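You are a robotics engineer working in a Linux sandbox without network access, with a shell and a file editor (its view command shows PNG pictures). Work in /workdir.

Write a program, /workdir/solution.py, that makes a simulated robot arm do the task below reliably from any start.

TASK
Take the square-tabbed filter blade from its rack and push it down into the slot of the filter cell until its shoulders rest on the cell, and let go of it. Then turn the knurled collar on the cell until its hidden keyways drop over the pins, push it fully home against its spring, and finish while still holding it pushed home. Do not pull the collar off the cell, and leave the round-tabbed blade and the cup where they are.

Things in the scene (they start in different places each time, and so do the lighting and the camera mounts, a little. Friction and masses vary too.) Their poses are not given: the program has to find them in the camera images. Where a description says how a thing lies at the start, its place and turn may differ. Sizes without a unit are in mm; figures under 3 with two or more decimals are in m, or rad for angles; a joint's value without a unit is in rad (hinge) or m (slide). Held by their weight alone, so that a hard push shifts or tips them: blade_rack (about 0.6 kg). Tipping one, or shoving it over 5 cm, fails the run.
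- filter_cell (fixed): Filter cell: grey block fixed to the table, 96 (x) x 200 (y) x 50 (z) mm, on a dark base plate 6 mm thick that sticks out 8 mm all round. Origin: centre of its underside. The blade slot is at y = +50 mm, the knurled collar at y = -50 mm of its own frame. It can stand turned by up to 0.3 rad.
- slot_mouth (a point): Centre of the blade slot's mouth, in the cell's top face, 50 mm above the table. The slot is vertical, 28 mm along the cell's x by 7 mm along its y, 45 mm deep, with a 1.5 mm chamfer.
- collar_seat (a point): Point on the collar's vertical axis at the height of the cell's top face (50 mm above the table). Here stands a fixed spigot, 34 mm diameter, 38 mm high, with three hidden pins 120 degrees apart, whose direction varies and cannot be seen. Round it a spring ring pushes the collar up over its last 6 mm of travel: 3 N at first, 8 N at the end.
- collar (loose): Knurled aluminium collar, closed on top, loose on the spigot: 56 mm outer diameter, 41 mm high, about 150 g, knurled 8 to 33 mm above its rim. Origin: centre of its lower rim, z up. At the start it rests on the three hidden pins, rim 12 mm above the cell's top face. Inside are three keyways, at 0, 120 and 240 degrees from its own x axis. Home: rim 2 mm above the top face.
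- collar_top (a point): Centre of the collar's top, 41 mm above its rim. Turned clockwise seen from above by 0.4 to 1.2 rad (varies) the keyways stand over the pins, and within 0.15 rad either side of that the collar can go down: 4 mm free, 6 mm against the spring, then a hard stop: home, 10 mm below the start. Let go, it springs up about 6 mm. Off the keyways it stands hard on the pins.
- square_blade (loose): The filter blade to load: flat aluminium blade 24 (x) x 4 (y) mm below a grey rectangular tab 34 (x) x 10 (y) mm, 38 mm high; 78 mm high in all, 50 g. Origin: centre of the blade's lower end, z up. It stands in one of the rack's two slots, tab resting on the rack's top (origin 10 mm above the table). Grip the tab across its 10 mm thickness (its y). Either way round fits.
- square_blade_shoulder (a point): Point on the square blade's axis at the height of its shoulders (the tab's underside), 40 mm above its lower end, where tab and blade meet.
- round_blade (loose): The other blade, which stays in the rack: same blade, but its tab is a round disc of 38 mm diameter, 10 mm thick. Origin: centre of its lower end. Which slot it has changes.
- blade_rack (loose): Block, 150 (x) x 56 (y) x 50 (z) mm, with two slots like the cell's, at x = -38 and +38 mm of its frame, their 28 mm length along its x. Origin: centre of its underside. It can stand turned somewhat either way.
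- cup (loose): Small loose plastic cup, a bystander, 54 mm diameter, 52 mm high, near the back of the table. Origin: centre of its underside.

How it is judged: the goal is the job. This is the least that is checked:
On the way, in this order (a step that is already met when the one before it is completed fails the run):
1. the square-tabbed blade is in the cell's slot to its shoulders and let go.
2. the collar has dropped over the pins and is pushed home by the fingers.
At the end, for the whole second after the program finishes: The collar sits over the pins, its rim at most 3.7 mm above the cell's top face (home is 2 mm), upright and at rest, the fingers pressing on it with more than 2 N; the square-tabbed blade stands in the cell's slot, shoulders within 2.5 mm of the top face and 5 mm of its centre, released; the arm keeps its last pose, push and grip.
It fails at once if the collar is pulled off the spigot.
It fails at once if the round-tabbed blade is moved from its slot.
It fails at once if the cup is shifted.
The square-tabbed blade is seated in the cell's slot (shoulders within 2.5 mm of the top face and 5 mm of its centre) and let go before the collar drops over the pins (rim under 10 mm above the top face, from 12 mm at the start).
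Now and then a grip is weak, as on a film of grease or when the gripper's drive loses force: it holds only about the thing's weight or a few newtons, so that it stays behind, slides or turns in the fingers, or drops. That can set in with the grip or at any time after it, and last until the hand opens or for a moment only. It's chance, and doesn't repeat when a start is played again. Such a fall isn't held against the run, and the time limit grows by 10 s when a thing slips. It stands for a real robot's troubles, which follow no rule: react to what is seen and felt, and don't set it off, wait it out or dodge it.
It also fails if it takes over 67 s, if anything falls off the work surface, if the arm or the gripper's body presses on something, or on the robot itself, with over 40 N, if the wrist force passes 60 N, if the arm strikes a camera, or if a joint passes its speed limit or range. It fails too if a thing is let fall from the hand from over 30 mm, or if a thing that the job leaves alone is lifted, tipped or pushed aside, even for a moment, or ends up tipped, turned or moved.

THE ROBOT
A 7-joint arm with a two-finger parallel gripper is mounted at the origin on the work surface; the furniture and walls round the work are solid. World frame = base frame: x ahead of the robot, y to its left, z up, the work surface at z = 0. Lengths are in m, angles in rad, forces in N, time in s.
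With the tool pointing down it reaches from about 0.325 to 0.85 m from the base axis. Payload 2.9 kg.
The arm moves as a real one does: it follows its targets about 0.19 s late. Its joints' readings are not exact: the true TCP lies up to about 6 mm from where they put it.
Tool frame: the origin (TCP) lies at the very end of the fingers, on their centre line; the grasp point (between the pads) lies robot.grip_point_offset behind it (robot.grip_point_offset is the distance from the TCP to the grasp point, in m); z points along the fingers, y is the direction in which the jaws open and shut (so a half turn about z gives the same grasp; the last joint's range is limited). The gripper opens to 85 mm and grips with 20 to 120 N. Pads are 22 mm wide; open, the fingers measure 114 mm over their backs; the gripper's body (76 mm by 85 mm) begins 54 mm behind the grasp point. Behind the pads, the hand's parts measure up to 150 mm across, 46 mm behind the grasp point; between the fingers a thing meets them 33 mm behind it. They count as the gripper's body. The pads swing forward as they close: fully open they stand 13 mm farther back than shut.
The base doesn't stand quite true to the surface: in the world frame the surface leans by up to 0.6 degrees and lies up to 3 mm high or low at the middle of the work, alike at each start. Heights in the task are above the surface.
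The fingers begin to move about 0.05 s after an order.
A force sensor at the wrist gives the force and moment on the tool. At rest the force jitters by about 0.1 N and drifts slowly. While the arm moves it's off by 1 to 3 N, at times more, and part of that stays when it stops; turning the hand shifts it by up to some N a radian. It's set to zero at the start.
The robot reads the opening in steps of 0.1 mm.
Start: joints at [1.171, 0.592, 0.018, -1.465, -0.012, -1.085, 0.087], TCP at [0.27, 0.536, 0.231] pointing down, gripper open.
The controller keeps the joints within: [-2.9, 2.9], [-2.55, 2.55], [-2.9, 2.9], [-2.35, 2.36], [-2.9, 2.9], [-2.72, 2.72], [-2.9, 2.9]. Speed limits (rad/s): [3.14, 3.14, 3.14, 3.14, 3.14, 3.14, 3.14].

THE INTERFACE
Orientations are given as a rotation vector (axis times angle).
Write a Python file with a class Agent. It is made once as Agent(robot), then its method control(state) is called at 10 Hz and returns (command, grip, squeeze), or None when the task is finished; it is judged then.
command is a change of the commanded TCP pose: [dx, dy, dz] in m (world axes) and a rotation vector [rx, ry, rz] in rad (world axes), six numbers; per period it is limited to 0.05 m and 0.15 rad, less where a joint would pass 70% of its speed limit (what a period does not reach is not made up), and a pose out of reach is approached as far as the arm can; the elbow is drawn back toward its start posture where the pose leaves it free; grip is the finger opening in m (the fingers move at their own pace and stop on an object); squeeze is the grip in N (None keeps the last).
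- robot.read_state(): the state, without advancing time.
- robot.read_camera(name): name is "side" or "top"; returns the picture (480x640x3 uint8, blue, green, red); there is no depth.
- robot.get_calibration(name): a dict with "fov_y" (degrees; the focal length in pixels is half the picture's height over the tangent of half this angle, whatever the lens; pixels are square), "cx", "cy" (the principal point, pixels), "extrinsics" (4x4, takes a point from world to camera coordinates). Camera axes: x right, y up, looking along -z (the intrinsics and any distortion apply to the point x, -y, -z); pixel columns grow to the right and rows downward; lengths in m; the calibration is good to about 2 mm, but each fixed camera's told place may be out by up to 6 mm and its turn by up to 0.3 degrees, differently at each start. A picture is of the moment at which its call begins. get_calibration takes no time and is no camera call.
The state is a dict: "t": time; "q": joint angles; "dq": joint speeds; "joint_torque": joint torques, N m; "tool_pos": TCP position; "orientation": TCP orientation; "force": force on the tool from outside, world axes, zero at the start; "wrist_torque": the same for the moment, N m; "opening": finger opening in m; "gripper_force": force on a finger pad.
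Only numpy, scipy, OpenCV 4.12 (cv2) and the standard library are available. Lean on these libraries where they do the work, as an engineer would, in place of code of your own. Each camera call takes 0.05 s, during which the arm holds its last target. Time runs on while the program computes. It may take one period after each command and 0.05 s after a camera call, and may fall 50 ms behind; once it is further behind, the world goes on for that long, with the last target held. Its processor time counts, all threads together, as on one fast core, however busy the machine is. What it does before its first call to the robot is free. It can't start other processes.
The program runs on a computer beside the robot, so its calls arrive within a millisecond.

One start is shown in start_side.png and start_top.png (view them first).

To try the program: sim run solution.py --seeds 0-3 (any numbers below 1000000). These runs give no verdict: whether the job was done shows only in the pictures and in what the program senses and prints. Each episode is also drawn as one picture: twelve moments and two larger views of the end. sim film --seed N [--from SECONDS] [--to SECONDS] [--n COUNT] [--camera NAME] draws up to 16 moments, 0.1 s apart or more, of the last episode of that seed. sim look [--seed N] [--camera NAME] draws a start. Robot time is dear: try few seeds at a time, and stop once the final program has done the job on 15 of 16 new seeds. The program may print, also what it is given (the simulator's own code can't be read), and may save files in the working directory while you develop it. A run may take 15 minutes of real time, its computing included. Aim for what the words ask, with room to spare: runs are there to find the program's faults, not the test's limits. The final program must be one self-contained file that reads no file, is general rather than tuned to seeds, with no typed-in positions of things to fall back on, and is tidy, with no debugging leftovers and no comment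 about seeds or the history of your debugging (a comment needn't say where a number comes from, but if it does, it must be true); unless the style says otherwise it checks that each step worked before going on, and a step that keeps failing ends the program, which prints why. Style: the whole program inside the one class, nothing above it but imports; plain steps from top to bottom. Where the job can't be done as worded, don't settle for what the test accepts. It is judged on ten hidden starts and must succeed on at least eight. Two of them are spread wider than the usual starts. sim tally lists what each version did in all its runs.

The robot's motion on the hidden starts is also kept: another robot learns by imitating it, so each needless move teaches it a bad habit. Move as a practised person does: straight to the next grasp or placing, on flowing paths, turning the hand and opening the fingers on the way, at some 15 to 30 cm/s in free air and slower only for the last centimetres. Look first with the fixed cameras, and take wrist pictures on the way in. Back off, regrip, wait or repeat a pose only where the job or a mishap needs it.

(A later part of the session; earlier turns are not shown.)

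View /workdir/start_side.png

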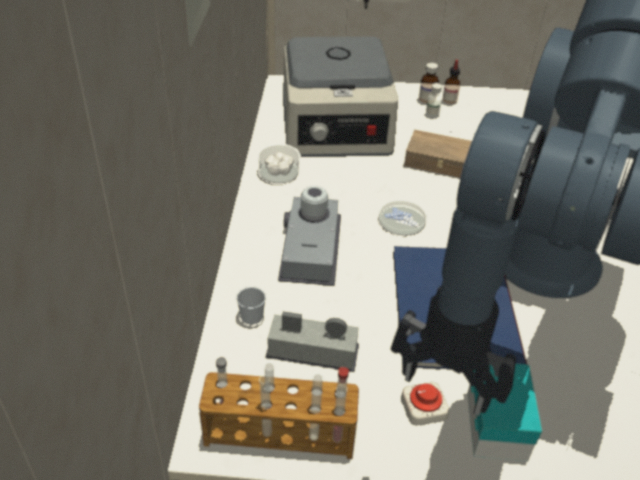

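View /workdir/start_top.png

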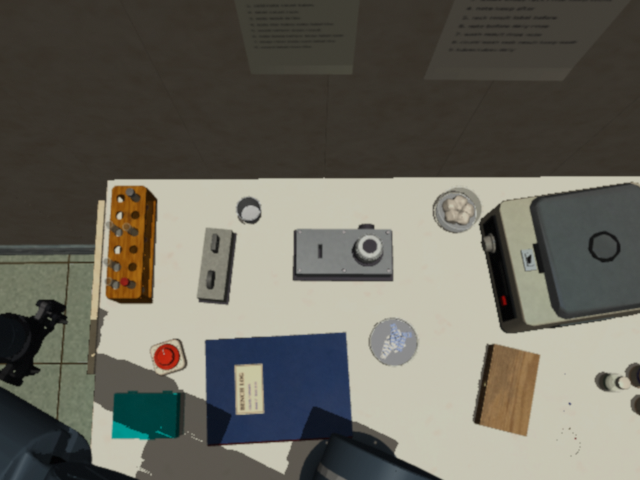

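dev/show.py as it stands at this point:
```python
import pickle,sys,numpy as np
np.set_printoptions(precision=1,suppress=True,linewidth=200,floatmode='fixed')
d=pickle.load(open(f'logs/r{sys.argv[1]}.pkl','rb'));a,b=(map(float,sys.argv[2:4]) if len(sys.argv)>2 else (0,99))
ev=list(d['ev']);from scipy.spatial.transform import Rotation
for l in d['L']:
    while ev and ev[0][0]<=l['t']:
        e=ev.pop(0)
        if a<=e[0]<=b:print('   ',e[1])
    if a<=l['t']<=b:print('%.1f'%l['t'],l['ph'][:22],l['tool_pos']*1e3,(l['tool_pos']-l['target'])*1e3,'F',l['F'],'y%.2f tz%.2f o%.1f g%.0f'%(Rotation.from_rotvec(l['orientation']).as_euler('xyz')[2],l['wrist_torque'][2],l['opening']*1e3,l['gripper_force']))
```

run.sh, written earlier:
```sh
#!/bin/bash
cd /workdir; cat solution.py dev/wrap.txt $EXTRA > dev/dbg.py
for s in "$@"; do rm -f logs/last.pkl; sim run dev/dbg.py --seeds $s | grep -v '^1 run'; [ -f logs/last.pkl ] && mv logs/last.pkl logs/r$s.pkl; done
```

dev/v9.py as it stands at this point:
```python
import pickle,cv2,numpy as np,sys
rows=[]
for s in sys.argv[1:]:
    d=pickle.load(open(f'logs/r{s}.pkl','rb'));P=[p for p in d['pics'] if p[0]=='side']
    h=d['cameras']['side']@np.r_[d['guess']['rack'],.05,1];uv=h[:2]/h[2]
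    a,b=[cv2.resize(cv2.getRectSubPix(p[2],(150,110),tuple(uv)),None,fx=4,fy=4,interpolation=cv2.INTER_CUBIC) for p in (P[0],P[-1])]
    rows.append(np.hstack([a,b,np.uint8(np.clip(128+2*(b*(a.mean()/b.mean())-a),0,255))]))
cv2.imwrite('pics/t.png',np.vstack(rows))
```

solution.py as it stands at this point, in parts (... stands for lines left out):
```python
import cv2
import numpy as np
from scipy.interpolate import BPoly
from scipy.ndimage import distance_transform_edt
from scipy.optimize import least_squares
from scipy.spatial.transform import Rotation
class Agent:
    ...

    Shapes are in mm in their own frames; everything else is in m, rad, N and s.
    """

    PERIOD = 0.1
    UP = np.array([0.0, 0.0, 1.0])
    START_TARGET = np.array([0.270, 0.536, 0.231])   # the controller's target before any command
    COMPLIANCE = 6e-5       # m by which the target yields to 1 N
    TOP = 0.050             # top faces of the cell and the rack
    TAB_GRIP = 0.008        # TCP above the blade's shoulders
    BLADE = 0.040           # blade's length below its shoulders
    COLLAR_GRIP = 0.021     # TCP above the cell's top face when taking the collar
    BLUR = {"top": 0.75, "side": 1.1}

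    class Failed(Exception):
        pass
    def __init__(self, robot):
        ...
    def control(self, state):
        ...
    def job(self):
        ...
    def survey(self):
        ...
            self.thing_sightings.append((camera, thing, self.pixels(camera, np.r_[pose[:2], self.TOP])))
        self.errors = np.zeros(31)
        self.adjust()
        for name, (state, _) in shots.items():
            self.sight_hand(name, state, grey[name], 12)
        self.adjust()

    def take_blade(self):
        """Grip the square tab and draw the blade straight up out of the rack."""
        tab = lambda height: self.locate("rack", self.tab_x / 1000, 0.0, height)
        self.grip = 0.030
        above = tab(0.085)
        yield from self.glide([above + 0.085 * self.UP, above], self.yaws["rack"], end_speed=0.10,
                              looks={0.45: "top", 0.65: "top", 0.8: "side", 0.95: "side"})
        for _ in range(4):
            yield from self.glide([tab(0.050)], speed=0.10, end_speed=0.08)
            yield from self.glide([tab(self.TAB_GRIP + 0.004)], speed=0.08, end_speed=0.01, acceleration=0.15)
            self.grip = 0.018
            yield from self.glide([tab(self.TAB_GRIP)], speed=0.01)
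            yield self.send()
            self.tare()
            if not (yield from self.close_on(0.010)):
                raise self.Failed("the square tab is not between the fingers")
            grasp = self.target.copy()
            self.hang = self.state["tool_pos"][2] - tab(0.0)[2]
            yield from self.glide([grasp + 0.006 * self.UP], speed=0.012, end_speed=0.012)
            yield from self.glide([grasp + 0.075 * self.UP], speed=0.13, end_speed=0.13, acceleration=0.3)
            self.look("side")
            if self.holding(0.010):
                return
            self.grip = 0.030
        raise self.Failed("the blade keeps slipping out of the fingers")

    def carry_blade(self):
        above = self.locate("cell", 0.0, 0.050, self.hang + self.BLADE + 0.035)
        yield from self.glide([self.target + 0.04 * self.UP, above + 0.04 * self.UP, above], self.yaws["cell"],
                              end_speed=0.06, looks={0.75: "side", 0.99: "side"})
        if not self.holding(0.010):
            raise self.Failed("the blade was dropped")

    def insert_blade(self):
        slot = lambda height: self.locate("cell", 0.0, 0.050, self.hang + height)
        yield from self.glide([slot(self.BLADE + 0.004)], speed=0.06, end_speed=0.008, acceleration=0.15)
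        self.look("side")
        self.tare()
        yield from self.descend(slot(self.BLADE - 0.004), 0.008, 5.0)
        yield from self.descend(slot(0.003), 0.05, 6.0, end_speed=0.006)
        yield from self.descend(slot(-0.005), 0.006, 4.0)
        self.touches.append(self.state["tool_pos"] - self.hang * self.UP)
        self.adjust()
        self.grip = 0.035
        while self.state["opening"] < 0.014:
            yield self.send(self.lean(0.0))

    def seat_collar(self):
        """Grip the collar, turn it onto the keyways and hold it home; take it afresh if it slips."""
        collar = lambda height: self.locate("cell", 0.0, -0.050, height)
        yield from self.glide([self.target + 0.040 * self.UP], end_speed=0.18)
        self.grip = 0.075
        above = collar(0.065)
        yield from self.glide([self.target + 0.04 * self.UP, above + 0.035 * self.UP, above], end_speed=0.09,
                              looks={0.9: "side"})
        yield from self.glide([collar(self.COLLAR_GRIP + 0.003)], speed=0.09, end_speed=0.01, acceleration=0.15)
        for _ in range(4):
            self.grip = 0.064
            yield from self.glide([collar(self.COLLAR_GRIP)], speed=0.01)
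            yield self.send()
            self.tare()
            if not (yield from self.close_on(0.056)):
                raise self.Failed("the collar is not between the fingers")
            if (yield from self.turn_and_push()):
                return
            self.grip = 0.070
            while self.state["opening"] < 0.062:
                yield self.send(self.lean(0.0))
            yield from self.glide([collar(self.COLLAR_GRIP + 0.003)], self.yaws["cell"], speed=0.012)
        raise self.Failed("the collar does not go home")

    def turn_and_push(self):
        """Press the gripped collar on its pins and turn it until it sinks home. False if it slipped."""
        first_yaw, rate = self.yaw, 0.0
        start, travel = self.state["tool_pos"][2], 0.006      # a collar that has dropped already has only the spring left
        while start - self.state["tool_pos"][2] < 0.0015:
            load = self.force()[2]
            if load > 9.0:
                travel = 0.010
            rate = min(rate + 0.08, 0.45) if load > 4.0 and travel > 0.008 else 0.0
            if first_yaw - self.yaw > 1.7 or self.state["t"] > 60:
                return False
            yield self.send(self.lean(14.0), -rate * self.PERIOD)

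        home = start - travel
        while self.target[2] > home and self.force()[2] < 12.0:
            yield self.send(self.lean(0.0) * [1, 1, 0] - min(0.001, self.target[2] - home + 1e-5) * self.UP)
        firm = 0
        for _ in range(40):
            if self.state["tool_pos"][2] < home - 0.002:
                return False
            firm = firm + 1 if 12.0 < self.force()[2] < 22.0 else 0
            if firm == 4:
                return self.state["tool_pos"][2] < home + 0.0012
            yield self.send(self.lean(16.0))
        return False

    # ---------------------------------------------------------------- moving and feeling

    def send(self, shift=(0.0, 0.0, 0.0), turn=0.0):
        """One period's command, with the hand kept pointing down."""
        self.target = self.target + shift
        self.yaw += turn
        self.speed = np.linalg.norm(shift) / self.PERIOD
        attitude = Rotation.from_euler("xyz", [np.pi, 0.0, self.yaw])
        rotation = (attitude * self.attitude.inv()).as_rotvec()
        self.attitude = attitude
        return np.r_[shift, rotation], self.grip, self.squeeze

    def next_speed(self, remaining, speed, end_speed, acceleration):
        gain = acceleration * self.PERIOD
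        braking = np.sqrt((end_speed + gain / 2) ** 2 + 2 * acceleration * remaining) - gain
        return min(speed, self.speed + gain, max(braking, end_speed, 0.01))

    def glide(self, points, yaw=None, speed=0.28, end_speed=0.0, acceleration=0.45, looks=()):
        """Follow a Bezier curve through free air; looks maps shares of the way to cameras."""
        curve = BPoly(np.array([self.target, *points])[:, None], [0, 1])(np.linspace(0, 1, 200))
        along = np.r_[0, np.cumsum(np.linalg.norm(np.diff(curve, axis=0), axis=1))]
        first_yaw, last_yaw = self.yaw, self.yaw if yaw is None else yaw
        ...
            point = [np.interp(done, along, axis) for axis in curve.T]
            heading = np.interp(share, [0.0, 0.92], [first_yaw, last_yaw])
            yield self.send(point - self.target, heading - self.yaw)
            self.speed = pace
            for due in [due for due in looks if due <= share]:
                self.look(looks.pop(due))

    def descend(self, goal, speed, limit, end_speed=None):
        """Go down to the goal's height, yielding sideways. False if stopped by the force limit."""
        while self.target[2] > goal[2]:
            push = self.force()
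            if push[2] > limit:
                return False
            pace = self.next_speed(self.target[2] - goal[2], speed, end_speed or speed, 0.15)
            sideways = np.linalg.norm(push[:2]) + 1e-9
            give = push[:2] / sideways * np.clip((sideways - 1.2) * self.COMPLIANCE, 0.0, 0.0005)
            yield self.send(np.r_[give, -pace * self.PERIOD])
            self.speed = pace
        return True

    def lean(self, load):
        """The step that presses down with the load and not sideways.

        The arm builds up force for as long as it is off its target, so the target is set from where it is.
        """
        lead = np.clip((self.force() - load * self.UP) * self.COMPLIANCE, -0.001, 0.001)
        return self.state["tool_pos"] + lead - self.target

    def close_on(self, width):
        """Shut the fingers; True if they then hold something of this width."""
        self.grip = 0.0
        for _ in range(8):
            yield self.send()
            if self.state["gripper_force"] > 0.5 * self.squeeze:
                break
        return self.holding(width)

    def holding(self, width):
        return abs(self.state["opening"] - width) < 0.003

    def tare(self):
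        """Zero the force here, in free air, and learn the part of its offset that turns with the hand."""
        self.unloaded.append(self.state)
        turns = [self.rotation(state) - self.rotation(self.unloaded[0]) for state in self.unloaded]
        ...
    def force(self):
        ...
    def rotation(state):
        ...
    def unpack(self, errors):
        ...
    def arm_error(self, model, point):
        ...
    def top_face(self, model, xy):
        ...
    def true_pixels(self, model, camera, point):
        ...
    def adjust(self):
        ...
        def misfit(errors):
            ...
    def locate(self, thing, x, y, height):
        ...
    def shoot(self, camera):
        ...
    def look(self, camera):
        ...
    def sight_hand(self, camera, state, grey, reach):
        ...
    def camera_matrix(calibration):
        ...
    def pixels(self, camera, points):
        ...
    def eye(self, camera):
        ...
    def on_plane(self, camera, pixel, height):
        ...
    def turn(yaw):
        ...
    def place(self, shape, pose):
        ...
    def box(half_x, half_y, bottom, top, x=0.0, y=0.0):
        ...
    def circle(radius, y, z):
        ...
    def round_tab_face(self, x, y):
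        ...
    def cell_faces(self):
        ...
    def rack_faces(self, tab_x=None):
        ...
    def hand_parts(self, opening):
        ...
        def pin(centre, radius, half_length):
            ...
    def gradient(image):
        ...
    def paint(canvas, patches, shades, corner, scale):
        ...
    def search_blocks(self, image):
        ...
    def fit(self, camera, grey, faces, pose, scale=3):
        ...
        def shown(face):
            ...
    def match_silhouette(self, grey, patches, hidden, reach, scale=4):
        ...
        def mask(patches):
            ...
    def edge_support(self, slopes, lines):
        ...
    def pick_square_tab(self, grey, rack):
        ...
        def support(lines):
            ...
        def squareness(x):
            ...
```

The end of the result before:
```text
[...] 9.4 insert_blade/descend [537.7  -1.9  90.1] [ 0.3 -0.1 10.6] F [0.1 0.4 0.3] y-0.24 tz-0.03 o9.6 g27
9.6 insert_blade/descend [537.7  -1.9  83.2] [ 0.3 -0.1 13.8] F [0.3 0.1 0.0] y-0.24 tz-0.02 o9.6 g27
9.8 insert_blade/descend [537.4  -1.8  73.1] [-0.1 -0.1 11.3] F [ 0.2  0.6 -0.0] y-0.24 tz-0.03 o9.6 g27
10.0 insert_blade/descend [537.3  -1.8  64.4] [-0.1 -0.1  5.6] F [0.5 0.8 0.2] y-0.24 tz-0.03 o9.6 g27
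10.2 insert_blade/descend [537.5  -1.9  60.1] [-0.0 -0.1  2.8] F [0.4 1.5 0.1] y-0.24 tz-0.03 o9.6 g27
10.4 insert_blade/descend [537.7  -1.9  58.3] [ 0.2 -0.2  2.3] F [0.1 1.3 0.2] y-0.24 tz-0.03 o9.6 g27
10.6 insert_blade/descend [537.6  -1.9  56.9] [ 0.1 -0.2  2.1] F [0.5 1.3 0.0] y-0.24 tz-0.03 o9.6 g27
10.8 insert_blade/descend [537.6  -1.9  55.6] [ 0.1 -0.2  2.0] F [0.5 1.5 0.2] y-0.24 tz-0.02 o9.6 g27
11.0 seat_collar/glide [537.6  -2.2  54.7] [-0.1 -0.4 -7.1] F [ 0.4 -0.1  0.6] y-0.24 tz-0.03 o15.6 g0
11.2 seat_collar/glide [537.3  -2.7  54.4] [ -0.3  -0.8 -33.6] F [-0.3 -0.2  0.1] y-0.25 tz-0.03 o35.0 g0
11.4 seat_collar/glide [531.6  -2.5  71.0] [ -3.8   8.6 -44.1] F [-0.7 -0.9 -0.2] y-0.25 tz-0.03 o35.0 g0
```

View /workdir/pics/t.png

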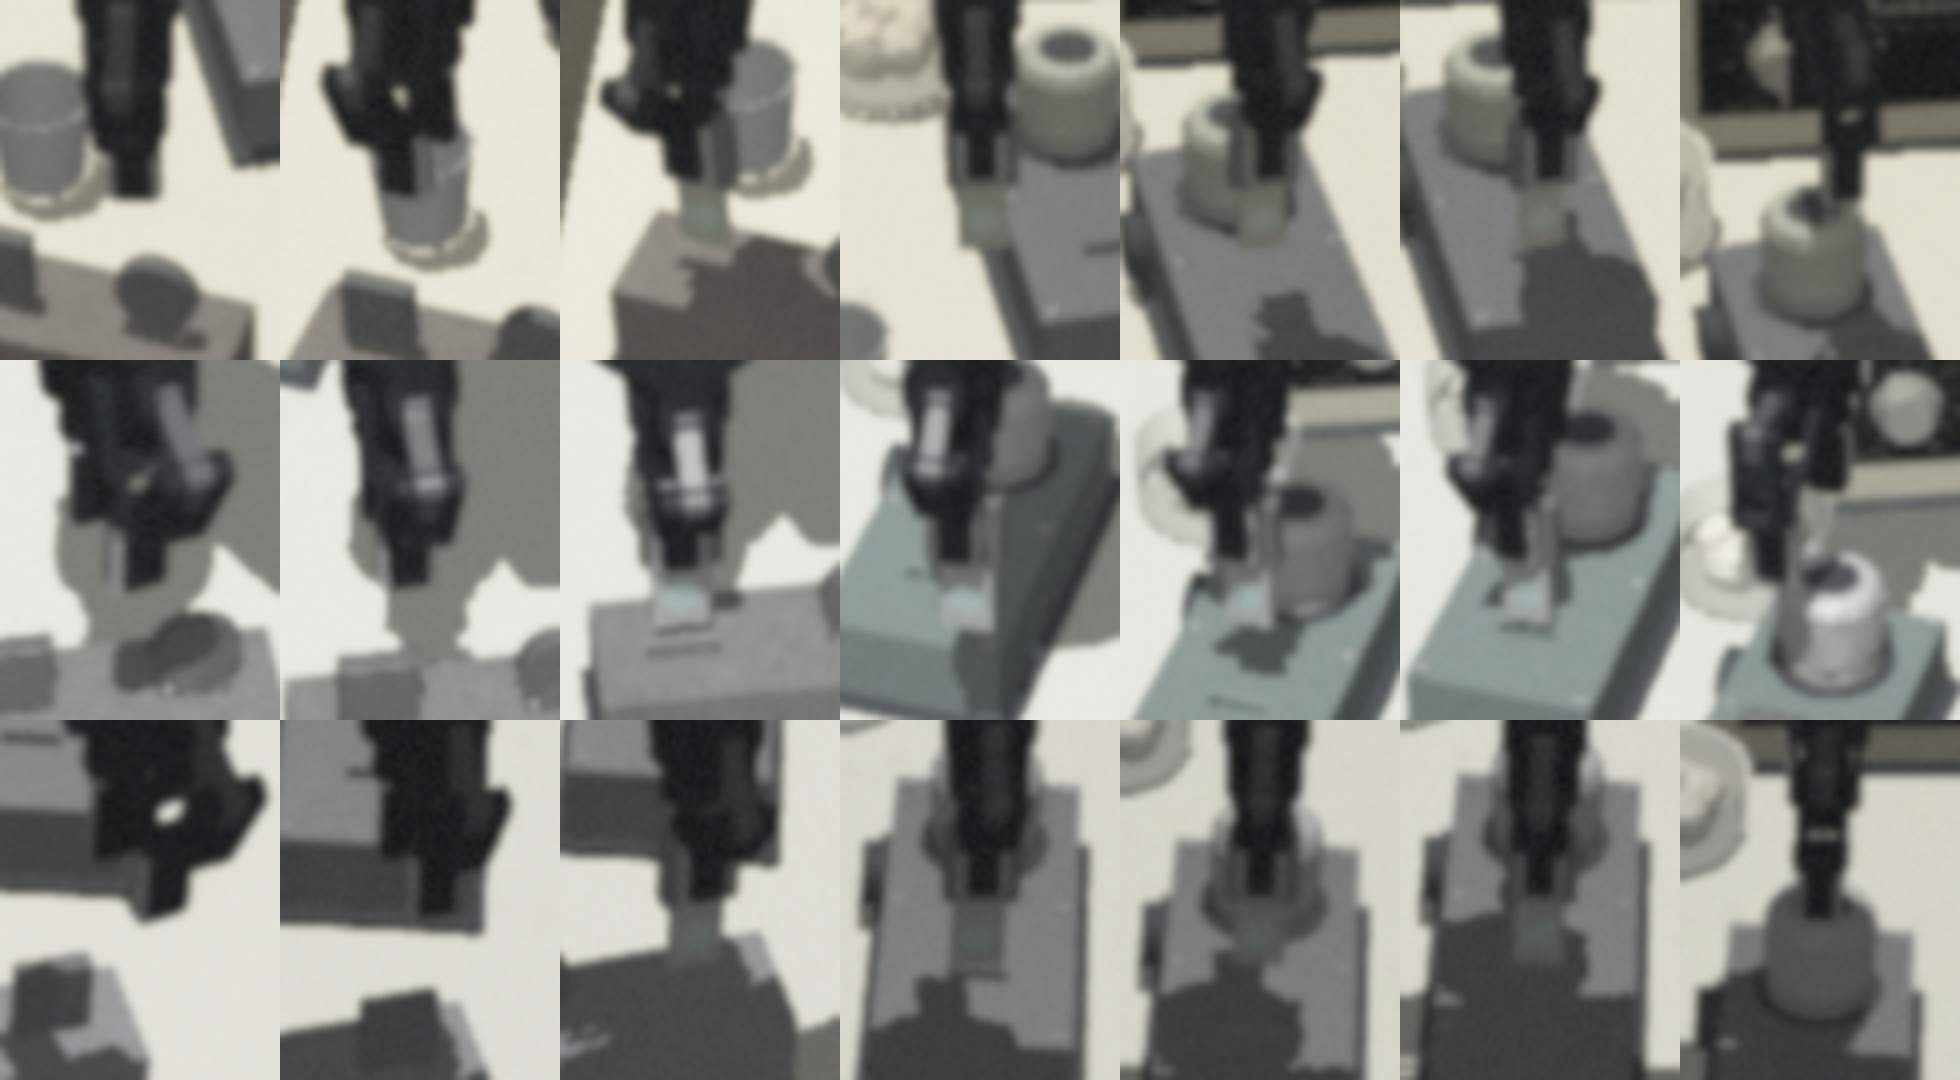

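```bash
cd /workdir; python3 - <<'E'
s=open('solution.py').read()
a=s.index("    def turn_and_push(self):");b=s.index("    # ---------------------------------------------------------------- moving and feeling")
s=s[:a]+'''    def turn_and_push(self):
        """Press the gripped collar on its pins and turn it until it sinks home. False if it slipped."""
        height = lambda: self.state["tool_pos"][2]
        first_yaw, rate = self.yaw, 0.0
        start, on_pins = height(), []
        for _ in range(80):
            load = self.force()[2]
            if load > 9.0:
                on_pins.append(height())
                start = max(on_pins[-5:])
            if start - height() > 0.0015 and load < 6.0:
                break
            if first_yaw - self.yaw > 1.7:
                return False
            rate = min(rate + 0.06, 0.45) if on_pins and load > 4.0 else 0.0
            yield self.send(self.press(14.0), -rate * self.PERIOD)
        else:
            return False

        home = start - (0.010 if on_pins else 0.006)
        while height() - home > 0.003 and self.force()[2] < 11.0:
            yield self.send(self.give_way() - 0.0008 * self.UP)
        yield self.send((height() + 0.001 - self.target[2]) * self.UP)
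        loads = []
        for _ in range(50):
            if height() < home - 0.005:
                return False
            loads.append(self.force()[2])
            if len(loads) > 5 and 11.0 < min(loads[-5:]) and np.ptp(loads[-5:]) < 4.0 and loads[-1] < 35:
                return height() < home + 0.0012
            yield self.send(self.press(16.0))
        return False

'''+s[b:]
a=s.index("    def descend(");b=s.index("    def holding(")
s=s[:a]+'''    def descend(self, goal, speed, limit, end_speed=None):
        """Go down to the goal's height, yielding sideways. False if stopped by the force limit."""
        while self.target[2] > goal[2]:
            if self.force()[2] > limit:
                return False
            pace = self.next_speed(self.target[2] - goal[2], speed, end_speed or speed, 0.15)
            yield self.send(self.give_way() - pace * self.PERIOD * self.UP)
            self.speed = pace
        return True

    def give_way(self):
        """The sideways step that eases a sideways force."""
        push = self.force() * [1, 1, 0]
        size = np.linalg.norm(push) + 1e-9
        return push / size * np.clip((size - 1.2) * 4e-5, 0.0, 0.0005)

    def press(self, load):
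        """The step toward pressing down with the load; it eases off faster than it bears down."""
        excess = self.force()[2] - load
        return self.give_way() + np.clip(2e-5 * excess + 4e-5 * max(excess - 8.0, 0.0), -0.0003, 0.0015) * self.UP

    def close_on(self, width, grip=0.0, rise=0.0):
        """Shut the fingers; True if they then hold something of this width."""
        self.grip = grip
        for _ in range(5):
            yield self.send(rise * self.UP)
            rise = 0.0
            if self.state["gripper_force"] > 8:
                break
        return self.holding(width)

'''+s[b:]
s=s.replace("self.send(self.lean(0.0))","self.send()").replace("self.close_on(0.010)","self.close_on(0.010, rise=0.004)").replace("self.close_on(0.056)","self.close_on(0.056, 0.0554)")
s=s.replace("    COMPLIANCE = 6e-5       # m by which the target yields to 1 N\n","")
s=s.replace("[grasp + 0.006 * self.UP]","[grasp + 0.003 * self.UP]")
s=s.replace("""        yield from self.descend(slot(self.BLADE - 0.004), 0.008, 5.0)
""","""        if not (yield from self.descend(slot(self.BLADE - 0.004), 0.008, 5.0)):
            raise self.Failed("mouth")
""").replace("for _ in range(4):\n            self.grip = 0.064","for _ in range(1):\n            self.grip = 0.064")
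open('solution.py','w').write(s)
E
dev/run.sh 2; python3 dev/show.py 2 4.1 5.6| cut -c1-140;python3 dev/show.py 2 12.8 25| cut -c1-140
```

```text
seed 2: ran (21.32 s, 0.67 s of it while the program computed)
  peaks (forces smoothed over 0.04 s; joint_speed as a share of its limit): {'wrist_N': 33.05, 'joint_speed': 0.16}
seed 2 drawn, picture: /workdir/pics/film_47_2.png
4.2 take_blade/close_on [454.3 313.0  55.1] [ 0.1 -0.2 -2.9] F [0.0 0.0 0.0] y0.18 tz-0.02 o18.0 g0
4.3 take_blade/close_on [454.1 312.9  54.4] [-0.1 -0.3 -3.6] F [ 0.5 -0.2 -0.3] y0.18 tz-0.03 o12.1 g0
4.4 take_blade/glide [454.3 312.8  54.4] [ 0.1 -0.4 -4.7] F [-0.8 -0.2  4.1] y0.18 tz-0.03 o9.6 g28
4.5 take_blade/glide [454.4 312.8  54.4] [ 0.2 -0.4 -6.0] F [-1.7  0.6  8.4] y0.18 tz-0.03 o9.6 g28
4.6 take_blade/glide [454.4 312.8  54.4] [ 0.2 -0.4 -6.6] F [-2.6  1.0 13.0] y0.18 tz-0.03 o9.6 g29
4.7 take_blade/glide [454.5 312.7  54.4] [  0.3  -0.4 -10.7] F [0.1 0.5 2.4] y0.18 tz-0.03 o9.6 g27
4.8 take_blade/glide [454.4 312.7  55.0] [  0.2  -0.5 -17.4] F [ 0.5 -0.2 -1.0] y0.18 tz-0.03 o9.6 g27
4.9 take_blade/glide [454.2 312.5  58.7] [  0.0  -0.7 -23.9] F [ 0.7  0.6 -1.7] y0.18 tz-0.01 o9.6 g27
5.0 take_blade/glide [453.5 312.4  65.4] [ -0.6  -0.8 -30.2] F [-0.2  0.7 -1.7] y0.18 tz-0.02 o9.6 g27
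5.1 take_blade/glide [452.7 311.7  74.4] [ -1.5  -1.5 -34.2] F [ 0.1  0.8 -1.5] y0.18 tz-0.03 o9.6 g27
5.2 take_blade/glide [451.3 310.4  85.1] [ -2.8  -2.8 -36.5] F [ 1.1  0.3 -1.2] y0.18 tz-0.03 o9.6 g27
5.3 take_blade/glide [451.2 310.6  97.9] [ -3.0  -2.6 -35.1] F [ 0.5  0.0 -0.8] y0.18 tz-0.03 o9.6 g27
    sight side at [453. 312. 112.]: [-0.85  0.75] 0.53
5.4 carry_blade/glide [453.1 312.2 111.8] [ -4.1  10.2 -33.2] F [ 0.5  0.3 -1.0] y0.18 tz-0.02 o9.6 g27
5.6 carry_blade/glide [454.8 313.6 132.0] [ -7.8  31.8 -19.6] F [0.4 0.5 0.0] y0.18 tz-0.02 o9.6 g27
12.8 seat_collar/glide [512.9 -99.2  74.2] [ 0.1 -0.4  4.3] F [0.4 0.0 0.6] y-0.24 tz-0.03 o75.0 g0
12.9 seat_collar/glide [512.9 -99.2  72.4] [ 0.1 -0.3  3.5] F [ 0.2 -0.1  0.4] y-0.24 tz-0.02 o69.3 g0
13.0 seat_collar/glide [513.0 -99.1  71.3] [ 0.2 -0.3  3.4] F [ 0.4 -0.2  0.6] y-0.24 tz-0.02 o64.0 g0
13.1 seat_collar [513.1 -99.1  70.3] [ 0.3 -0.3  2.4] F [ 0.5 -0.1  0.5] y-0.24 tz-0.01 o64.0 g0
13.2 seat_collar/close_on [513.0 -99.0  69.2] [ 0.2 -0.2  1.3] F [0.0 0.0 0.0] y-0.24 tz-0.02 o64.0 g0
13.3 seat_collar/close_on [512.9 -98.9  68.4] [ 0.0 -0.1  0.5] F [ 0.5  2.0 -0.0] y-0.25 tz-0.03 o58.2 g0
13.4 seat_collar/turn_and_p [513.1 -98.8  68.5] [ 0.3 -0.0  0.8] F [0.0 2.2 5.8] y-0.24 tz-0.01 o55.7 g18
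13.5 seat_collar/turn_and_p [513.1 -98.8  68.5] [ 0.3 -0.0  0.9] F [0.0 1.6 5.3] y-0.24 tz-0.02 o55.7 g18
13.6 seat_collar/turn_and_p [513.1 -98.8  68.5] [ 0.3 -0.0  1.1] F [0.1 1.6 5.2] y-0.24 tz-0.02 o55.7 g18
13.7 seat_collar/turn_and_p [513.1 -98.8  68.5] [ 0.3 -0.0  1.3] F [0.2 1.6 5.1] y-0.24 tz-0.01 o55.7 g18
13.8 seat_collar/turn_and_p [513.1 -98.8  68.5] [ 0.3 -0.1  1.5] F [0.2 1.7 5.3] y-0.24 tz-0.03 o55.7 g18
13.9 seat_collar/turn_and_p [513.2 -98.8  68.5] [ 0.5 -0.2  1.6] F [-1.7  2.8  7.3] y-0.24 tz-0.01 o55.7 g18
14.0 seat_collar/turn_and_p [513.4 -98.8  68.4] [ 0.7 -0.3  1.6] F [-2.2  3.4 11.8] y-0.24 tz-0.01 o55.7 g19
14.1 seat_collar/turn_and_p [513.4 -98.8  68.3] [ 0.8 -0.4  1.4] F [-2.9  4.7 18.7] y-0.24 tz-0.01 o55.7 g19
14.2 seat_collar/turn_and_p [513.4 -98.8  68.3] [ 0.9 -0.5  1.2] F [-3.1  3.9 20.3] y-0.24 tz-0.00 o55.7 g19
14.3 seat_collar/turn_and_p [513.5 -98.8  68.3] [ 1.0 -0.5  0.9] F [-2.7  1.7 24.0] y-0.25 tz0.06 o55.7 g20
14.4 seat_collar/turn_and_p [513.7 -98.7  68.2] [ 1.2 -0.4  0.2] F [-2.1 -1.1 29.2] y-0.26 tz0.08 o55.7 g20
14.5 seat_collar/turn_and_p [513.7 -98.7  68.2] [ 1.2 -0.6 -0.5] F [ 0.8  3.3 31.9] y-0.29 tz0.06 o55.7 g20
14.6 seat_collar/turn_and_p [513.1 -98.8  68.2] [ 0.6 -0.8 -1.4] F [ 3.3  4.3 32.9] y-0.31 tz0.05 o55.7 g20
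14.7 seat_collar/turn_and_p [512.6 -98.7  68.2] [-0.0 -0.8 -2.0] F [ 2.8  4.5 29.8] y-0.34 tz0.08 o55.7 g20
14.8 seat_collar/turn_and_p [512.6 -98.7  68.3] [-0.1 -0.9 -2.2] F [ 0.3  4.0 24.2] y-0.38 tz0.08 o55.7 g20
14.9 seat_collar/turn_and_p [512.8 -98.9  68.3] [ 0.2 -1.2 -2.3] F [-1.0  3.4 20.0] y-0.42 tz0.06 o55.7 g19
15.0 seat_collar/turn_and_p [512.9 -99.0  68.4] [ 0.3 -1.3 -2.2] F [ 0.5  1.8 15.2] y-0.47 tz0.03 o55.7 g19
15.1 seat_collar/turn_and_p [512.6 -98.9  68.4] [-0.0 -1.2 -2.2] F [ 0.2  1.8 13.7] y-0.51 tz0.02 o55.7 g19
15.2 seat_collar/turn_and_p [512.5 -98.9  68.4] [-0.1 -1.2 -2.2] F [ 0.8  1.7 12.8] y-0.56 tz0.02 o55.7 g19
15.3 seat_collar/turn_and_p [512.4 -98.9  68.4] [-0.2 -1.3 -2.2] F [ 0.4  1.5 13.3] y-0.60 tz0.02 o55.7 g19
15.4 seat_collar/turn_and_p [512.4 -98.9  68.3] [-0.3 -1.3 -2.2] F [ 0.9  1.3 13.5] y-0.65 tz0.03 o55.7 g19
15.5 seat_collar/turn_and_p [512.3 -98.9  68.3] [-0.3 -1.3 -2.2] F [ 0.4  1.2 13.7] y-0.69 tz0.03 o55.7 g19
15.6 seat_collar/turn_and_p [512.3 -99.0  68.3] [-0.3 -1.4 -2.3] F [ 0.5  1.1 13.8] y-0.74 tz0.03 o55.7 g19
15.7 seat_collar/turn_and_p [512.2 -99.0  68.2] [-0.4 -1.4 -2.3] F [ 0.9  1.2 13.1] y-0.78 tz0.02 o55.7 g19
15.8 seat_collar/turn_and_p [512.2 -99.0  68.1] [-0.5 -1.4 -2.4] F [ 0.7  1.3 11.9] y-0.83 tz0.02 o55.7 g19
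15.9 seat_collar/turn_and_p [512.0 -98.9  67.9] [-0.6 -1.3 -2.5] F [0.9 1.6 9.7] y-0.87 tz0.01 o55.7 g19
16.0 seat_collar/turn_and_p [511.9 -98.7  67.6] [-0.8 -1.1 -2.7] F [1.3 0.7 7.7] y-0.92 tz0.02 o55.7 g18
16.1 seat_collar/turn_and_p [511.7 -98.3  66.9] [-1.1 -0.8 -3.1] F [ 2.0  1.0 -0.9] y-0.96 tz-0.03 o55.7 g18
16.2 seat_collar/turn_and_p [511.5 -98.1  66.5] [-1.3 -0.6 -2.6] F [ 2.3  1.0 -0.6] y-1.01 tz-0.01 o55.7 g18
16.3 seat_collar/turn_and_p [511.5 -98.1  66.7] [-1.4 -0.6 -1.7] F [ 3.3  1.1 -1.7] y-1.03 tz-0.02 o55.7 g18
16.4 seat_collar/turn_and_p [511.5 -98.0  67.3] [-1.4 -0.5 -0.3] F [ 2.0 -0.5 -0.7] y-1.04 tz-0.02 o55.7 g18
16.5 seat_collar/turn_and_p [511.5 -98.0  67.3] [-1.5 -0.6  0.5] F [ 2.3  0.9 -1.2] y-1.05 tz-0.01 o55.7 g18
16.6 seat_collar/turn_and_p [511.9 -99.1  67.6] [-1.2 -1.8  1.6] F [ 3.5  3.7 -1.3] y-1.05 tz-0.01 o55.7 g18
16.7 seat_collar/turn_and_p [511.6 -98.3  66.9] [-1.4 -0.9  1.8] F [-0.3 -0.5 -1.1] y-1.04 tz-0.02 o55.7 g18
16.8 seat_collar/turn_and_p [512.8 -97.0  66.4] [-0.3  0.6  2.1] F [-0.2 -6.9 -0.1] y-1.04 tz-0.01 o55.7 g18
16.9 seat_collar/turn_and_p [512.9 -97.0  65.7] [-0.1  0.8  2.2] F [-0.5 -6.9  0.1] y-1.04 tz-0.01 o55.7 g18
17.0 seat_collar/turn_and_p [513.1 -97.0  65.3] [0.1 1.0 2.5] F [-1.4 -6.5 -0.1] y-1.04 tz-0.01 o55.7 g18
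17.1 seat_collar/turn_and_p [512.9 -97.0  64.6] [-0.1  1.2  2.6] F [-0.4 -5.3  2.9] y-1.04 tz-0.00 o55.7 g19
17.2 seat_collar/turn_and_p [512.9 -97.0  63.5] [-0.0  1.3  2.3] F [-0.7 -4.5  3.3] y-1.04 tz-0.00 o55.7 g19
17.3 seat_collar/turn_and_p [513.0 -97.0  62.3] [0.0 1.4 1.9] F [-1.0 -3.1  4.4] y-1.04 tz0.00 o55.7 g19
17.4 seat_collar/turn_and_p [512.9 -97.0  60.8] [-0.0  1.4 -1.0] F [ 0.4 -1.3  5.1] y-1.04 tz-0.00 o55.7 g19
17.5 seat_collar/turn_and_p [512.7 -97.1  59.6] [-0.2  1.3 -2.0] F [1.2 0.2 5.6] y-1.04 tz-0.02 o55.7 g19
17.6 seat_collar/turn_and_p [512.5 -97.1  59.9] [-0.4  1.3 -1.5] F [0.4 0.6 5.6] y-1.04 tz-0.01 o55.7 g19
17.7 seat_collar/turn_and_p [512.5 -97.1  60.5] [-0.4  1.3 -0.7] F [0.4 0.6 4.9] y-1.04 tz-0.01 o55.7 g19
17.8 seat_collar/turn_and_p [512.5 -97.2  60.6] [-0.4  1.2 -0.3] F [0.4 0.8 4.8] y-1.04 tz0.01 o55.7 g19
17.9 seat_collar/turn_and_p [512.7 -97.8  60.7] [-0.2  0.6  0.0] F [0.2 0.6 4.8] y-1.04 tz-0.02 o55.7 g19
18.0 seat_collar/turn_and_p [512.7 -98.1  60.9] [-0.2  0.3  0.5] F [-0.0  0.6  4.6] y-1.04 tz-0.01 o55.7 g19
18.1 seat_collar/turn_and_p [512.8 -98.4  60.9] [-0.1  0.0  0.7] F [0.2 0.7 4.6] y-1.04 tz-0.00 o55.7 g19
18.2 seat_collar/turn_and_p [512.8 -98.5  60.8] [-0.1 -0.1  0.8] F [-0.0  0.9  4.8] y-1.04 tz0.01 o55.7 g19
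18.3 seat_collar/turn_and_p [512.9 -98.6  60.6] [-0.1 -0.2  0.9] F [0.2 0.8 4.7] y-1.04 tz-0.01 o55.7 g19
18.4 seat_collar/turn_and_p [512.9 -98.6  60.4] [-0.0 -0.2  0.9] F [-0.3  0.5  4.9] y-1.04 tz-0.02 o55.7 g19
18.5 seat_collar/turn_and_p [512.9 -98.6  60.2] [-0.0 -0.2  0.9] F [-0.3  0.9  5.1] y-1.04 tz-0.00 o55.7 g19
18.6 seat_collar/turn_and_p [512.9 -98.6  60.0] [-0.0 -0.2  0.9] F [-0.4  0.7  5.2] y-1.04 tz-0.01 o55.7 g19
18.7 seat_collar/turn_and_p [512.9 -98.6  59.8] [-0.0 -0.2  0.9] F [-0.3  0.9  5.4] y-1.04 tz-0.01 o55.7 g19
18.8 seat_collar/turn_and_p [512.9 -98.6  59.6] [ 0.0 -0.2  0.9] F [-0.2  0.8  5.6] y-1.04 tz0.00 o55.7 g19
18.9 seat_collar/turn_and_p [512.9 -98.7  59.4] [ 0.0 -0.3  0.9] F [-0.4  0.8  5.8] y-1.04 tz-0.01 o55.7 g19
19.0 seat_collar/turn_and_p [512.9 -98.7  59.2] [ 0.0 -0.3  0.9] F [-0.4  0.9  5.7] y-1.04 tz-0.01 o55.7 g19
19.1 seat_collar/turn_and_p [512.9 -98.7  59.0] [ 0.0 -0.3  0.9] F [-0.4  0.9  6.2] y-1.04 tz-0.01 o55.7 g19
19.2 seat_collar/turn_and_p [513.0 -98.7  58.9] [ 0.1 -0.3  1.0] F [-0.4  0.8  6.1] y-1.04 tz-0.01 o55.7 g19
19.3 seat_collar/turn_and_p [513.0 -98.7  58.7] [ 0.1 -0.3  1.0] F [-0.3  0.9  6.5] y-1.04 tz-0.00 o55.7 g19
19.4 seat_collar/turn_and_p [513.0 -98.8  58.6] [ 0.1 -0.4  1.1] F [-0.7  1.0  8.0] y-1.04 tz-0.00 o55.7 g19
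19.5 seat_collar/turn_and_p [513.1 -98.8  58.6] [ 0.2 -0.4  1.1] F [-0.9  1.2 10.2] y-1.04 tz0.01 o55.7 g19
19.6 seat_collar/turn_and_p [513.2 -98.9  58.6] [ 0.3 -0.5  1.2] F [-1.5  1.2 11.8] y-1.04 tz0.00 o55.7 g19
19.7 seat_collar/turn_and_p [513.2 -98.9  58.5] [ 0.4 -0.6  1.2] F [-1.3  1.2 13.2] y-1.04 tz0.02 o55.7 g19
19.8 seat_collar/turn_and_p [513.3 -99.0  58.5] [ 0.5 -0.6  1.3] F [-1.6  1.4 14.1] y-1.04 tz0.00 o55.7 g20
19.9 seat_collar/turn_and_p [513.3 -99.0  58.5] [ 0.5 -0.7  1.3] F [-1.8  1.4 14.8] y-1.04 tz0.00 o55.7 g20
20.0  [513.3 -99.0  58.5] [ 0.5 -0.7  1.3] F [-1.9  1.6 15.1] y-1.04 tz0.01 o55.7 g20
```

```bash
cd /workdir; python3 - <<'E'
s=open('solution.py').read()
a=s.index("    def take_blade(self):");b=s.index("    # ---------------------------------------------------------------- moving and feeling")
s=s[:a]+'''    def take_blade(self):
        """Grip the square tab and draw the blade straight up out of the rack."""
        tab = lambda height: self.locate("rack", self.tab_x / 1000, 0.0, height)
        self.grip = 0.030
        above = tab(0.085)
        yield from self.glide([above + 0.085 * self.UP, above], self.yaws["rack"], end_speed=0.10,
                              looks={0.45: "top", 0.65: "top", 0.8: "side", 0.95: "side"})
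        for _ in range(4):
            yield from self.glide([tab(0.050)], speed=0.10, end_speed=0.08, looks={0.9: "side"})
            yield from self.glide([tab(self.TAB_GRIP + 0.004)], speed=0.08, end_speed=0.01, acceleration=0.15)
            self.grip = 0.018
            yield from self.glide([tab(self.TAB_GRIP)], speed=0.01)
            grasp = self.target.copy()
            self.tare()
            if not (yield from self.close_on(0.010, rise=0.005)):
                raise self.Failed("the square tab is not between the fingers")
            self.hang = self.height() - tab(0.0)[2]
            self.speed = 0.0
            yield from self.glide([grasp + 0.050 * self.UP], speed=0.07, end_speed=0.07, acceleration=0.15)
            yield from self.glide([grasp + 0.070 * self.UP], end_speed=0.15)
            if self.holding(0.010):
                return
            self.grip = 0.030
        raise self.Failed("the blade keeps slipping out of the fingers")

    def carry_blade(self):
        above = self.locate("cell", 0.0, 0.050, self.hang + self.BLADE + 0.040)
        yield from self.glide([self.target + 0.04 * self.UP, above + 0.04 * self.UP, above], self.yaws["cell"],
                              end_speed=0.07, looks={0.75: "side", 0.99: "side"})
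        if not self.holding(0.010):
            raise self.Failed("the blade was dropped")

    def insert_blade(self):
        """Lower the blade into the slot, feeling for the mouth if it lands beside it, and let go."""
        slot = lambda height: self.locate("cell", aim[0], 0.050 + aim[1], self.hang + height)
        aim = (0.0, 0.0)
        yield from self.glide([slot(self.BLADE + 0.016)], speed=0.07, end_speed=0.018, acceleration=0.15,
                              looks={0.6: "side", 0.99: "side"})
        self.tare()
        for aim in np.array([(0, 0), (0, 2.5), (0, -2.5), (3, 0), (-3, 0), (0, 5), (0, -5)]) / 1000:
            yield from self.glide([slot(self.BLADE + 0.008)], speed=0.018, end_speed=0.018)
            self.ease_grip()
            if (yield from self.descend(slot(self.BLADE - 0.009), 0.018, 6.0)):
                break
            yield self.send((self.height() + 0.005 - self.target[2]) * self.UP)
            self.grip = 0.0
            yield from self.wait(0.4)
        else:
            raise self.Failed("the blade does not find the slot")
        yield from self.descend(slot(0.003), 0.05, 35.0, end_speed=0.010)
        felt = not (yield from self.descend(slot(-0.006), 0.010, 4.0))
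        if not self.holding(0.010) or self.height() > slot(0.003)[2]:
            raise self.Failed("the blade is not down to its shoulders")
        if felt and not aim.any():
            self.touches.append(self.state["tool_pos"] - self.hang * self.UP)
            self.adjust()
        self.grip = 0.035
        yield self.send((self.height() + 0.002 - self.target[2]) * self.UP)

    def seat_collar(self):
        """Grip the collar, turn it onto the keyways and hold it home; take it afresh if it slips."""
        collar = lambda height: self.locate("cell", 0.0, -0.050, height)
        yield from self.glide([self.target + 0.040 * self.UP], end_speed=0.18)
        self.grip = 0.075
        above = collar(0.065)
        yield from self.glide([self.target + 0.04 * self.UP, above + 0.035 * self.UP, above], end_speed=0.09,
                              looks={0.9: "side"})
        yield from self.glide([collar(0.050)], speed=0.09, end_speed=0.08, looks={0.9: "side"})
        yield from self.glide([collar(self.COLLAR_GRIP + 0.004)], speed=0.08, end_speed=0.01, acceleration=0.15)
        for _ in range(3):
            self.grip = 0.064
            yield from self.glide([collar(self.COLLAR_GRIP)], speed=0.01)
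            self.tare()
            if not (yield from self.close_on(0.056)):
                raise self.Failed("the collar is not between the fingers")
            self.ease_grip()
            home = yield from self.turn_collar()
            if home is not None and (yield from self.push_collar(home)):
                return
            self.grip = 0.070
            yield self.send((self.height() - self.target[2]) * self.UP)
            yield from self.glide([collar(self.COLLAR_GRIP + 0.006)], self.yaws["cell"], speed=0.015)
        raise self.Failed("the collar does not go home")

    def turn_collar(self):
        """Press the collar on its pins and turn it until it sinks. Returns the TCP height of home, or None."""
        first_yaw, rate = self.yaw, 0.0
        rest, on_pins = self.height(), []
        for _ in range(70):
            load = self.force()[2]
            if load > 9.0:
                on_pins.append(self.height())
                rest = max(on_pins[-5:])
            if rest - self.height() > 0.0012 and load < 6.0:
                return rest - (0.010 if on_pins else 0.006)     # a collar that dropped earlier rests on the spring
            if first_yaw - self.yaw > 1.7:
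                break
            rate = min(rate + 0.06, 0.45) if on_pins and load > 4.0 else 0.0
            yield self.send(self.press(14.0), -rate * self.PERIOD)
        return None

    def push_collar(self, home):
        """Push the collar down its spring; True once it stands steadily on the hard stop."""
        yield from self.descend(np.array([0.0, 0.0, home + 0.0035]), 0.010, 11.0)
        loads = []
        while len(loads) < 45 and self.height() > home - 0.004:
            loads.append(self.force()[2])
            recent = loads[-4:]
            if len(loads) > 4 and 11.0 < min(recent) and max(recent) < min(35.0, min(recent) + 4.0):
                return self.height() < home + 0.0012
            yield self.send(self.press(18.0))
        return False

'''+s[b:]
s=s.replace('''    def holding(self, width):''','''    def ease_grip(self):
        """About halve the squeeze, so that the pads slide before the stiff arm can press too hard."""
        self.grip = self.state["opening"]

    def wait(self, duration):
        for _ in range(round(duration / self.PERIOD)):
            yield self.send()

    def height(self):
        return self.state["tool_pos"][2]

    def holding(self, width):''')
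s=s.replace("def close_on(self, width, grip=0.0, rise=0.0):","def close_on(self, width, rise=0.0):").replace("self.grip = grip\n","self.grip = 0.0\n").replace('''self.state["gripper_force"] > 8:''','''self.state["gripper_force"] > 0.8 * self.squeeze:''')
s=s.replace("TAB_GRIP = 0.008","TAB_GRIP = 0.010")
open('solution.py','w').write(s)
E
cat > dev/sum.py <<'E'
import pickle,sys,numpy as np
sys.path.insert(0,'.');from solution import Agent
np.set_printoptions(precision=1,suppress=True,linewidth=200,floatmode='fixed')
for s in sys.argv[1:]:
    d=pickle.load(open(f'logs/r{s}.pkl','rb'));L=d['L'];a=Agent.__new__(Agent);a.__dict__.update(d)
    ph=lambda k:[l for l in L if k in l['ph']]
    pk=lambda k:(np.abs([l['F'] for l in ph(k)]).max(0) if ph(k) else None)
    i=max(i for i,l in enumerate(L) if l['ph']=='take_blade/close_on');lift=[l for l in L[i:i+25] if l['ph'].startswith(('take','carry')) and l['tool_pos'][2]<L[i]['tool_pos'][2]+.04]
    out=['s'+s,'T%.1f'%L[-1]['t'],'lift err',np.abs([l['tool_pos'][:2]-L[i]['tool_pos'][:2] for l in lift]).max(0)*1e3,'F',np.abs([l['F'] for l in lift]).max(0),'ins',pk('insert_blade/desc')]
    if d['touches']:out+=['dz %.1f'%((d['touches'][0][2]+d['hang']-L[i+1]['tool_pos'][2])*1e3)]
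    T=ph('turn_collar')
    if T:
        out+=['turn',pk('turn_collar'),'%.2f'%(T[0]['yaw']-T[-1]['yaw']),'push',pk('push_collar'),'end F%.1f g%.0f travel %.1f'%(L[-1]['F'][2],L[-1]['gripper_force'],(T[2]['tool_pos'][2]-L[-1]['tool_pos'][2])*1e3),'axis err',(np.mean([l['tool_pos'] for l in T[-8:]+L[-5:]],0)-a.locate('cell',0,-.05,0))[:2]*1e3,'retries',sum(1 for p,q in zip(L,L[1:]) if q['ph'].endswith(('close_on','wait')) and p['ph']!=q['ph'])-2]
    print(*out)
E
dev/run.sh 1 3 4 5; python3 dev/sum.py 1 3 4 5; sim tally | tail -2
```

```text
seed 1: ran (23.05 s, 0.8 s of it while the program computed)
  peaks (forces smoothed over 0.04 s; joint_speed as a share of its limit): {'wrist_N': 50.7, 'joint_speed': 0.32}
seed 1 drawn, picture: /workdir/pics/film_48_1.png
seed 3: ran (24.17 s, 0.42 s of it while the program computed)
  peaks (forces smoothed over 0.04 s; joint_speed as a share of its limit): {'wrist_N': 43.08, 'joint_speed': 0.15}
seed 3 drawn, picture: /workdir/pics/film_49_3.png
seed 4: ran (19.35 s, 0.6 s of it while the program computed)
  peaks (forces smoothed over 0.04 s; joint_speed as a share of its limit): {'wrist_N': 37.32, 'joint_speed': 0.18}
seed 4 drawn, picture: /workdir/pics/film_50_4.png
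seed 5: ran (18.96 s, 0.71 s of it while the program computed)
  peaks (forces smoothed over 0.04 s; joint_speed as a share of its limit): {'wrist_N': 38.02, 'joint_speed': 0.16}
seed 5 drawn, picture: /workdir/pics/film_51_5.png
s1 T21.8 lift err [2.5 1.0] F [ 4.9  2.0 19.3] ins [2.7 0.7 0.8] turn [ 4.1  8.0 35.7] 0.79 push [ 4.8  9.5 44.4] end F19.7 g21 travel 10.2 axis err [ 0.3 -2.6] retries 2
s3 T22.9 lift err [3.5 2.0] F [0.5 0.4 1.2] ins [3.1 1.4 0.8] turn [ 3.1  4.1 37.6] 0.88 push [ 4.0 12.0 36.5] end F12.7 g23 travel 9.9 axis err [-0.4 -1.0] retries 4
s4 T18.1 lift err [1.2 0.5] F [ 4.2  1.1 17.7] ins [0.6 2.8 0.9] dz -0.1 turn [ 3.0  4.6 37.0] 0.88 push [ 4.5  5.5 34.3] end F14.4 g22 travel 9.9 axis err [0.3 0.3] retries 0
s5 T17.7 lift err [2.4 2.5] F [1.4 1.1 6.1] ins [0.5 1.0 0.7] dz 0.5 turn [ 2.3  6.2 36.9] 0.79 push [ 3.4 14.3 37.4] end F19.3 g21 travel 10.0 axis err [-0.4 -1.7] retries 0
version 7, dev/dbg.py: 4 runs, on seeds 1,3-5; peak wrist force 51 N, highest fall 0 mm, largest shift of a thing to be left alone 2 mm
The program as it stands hasn't run.
```

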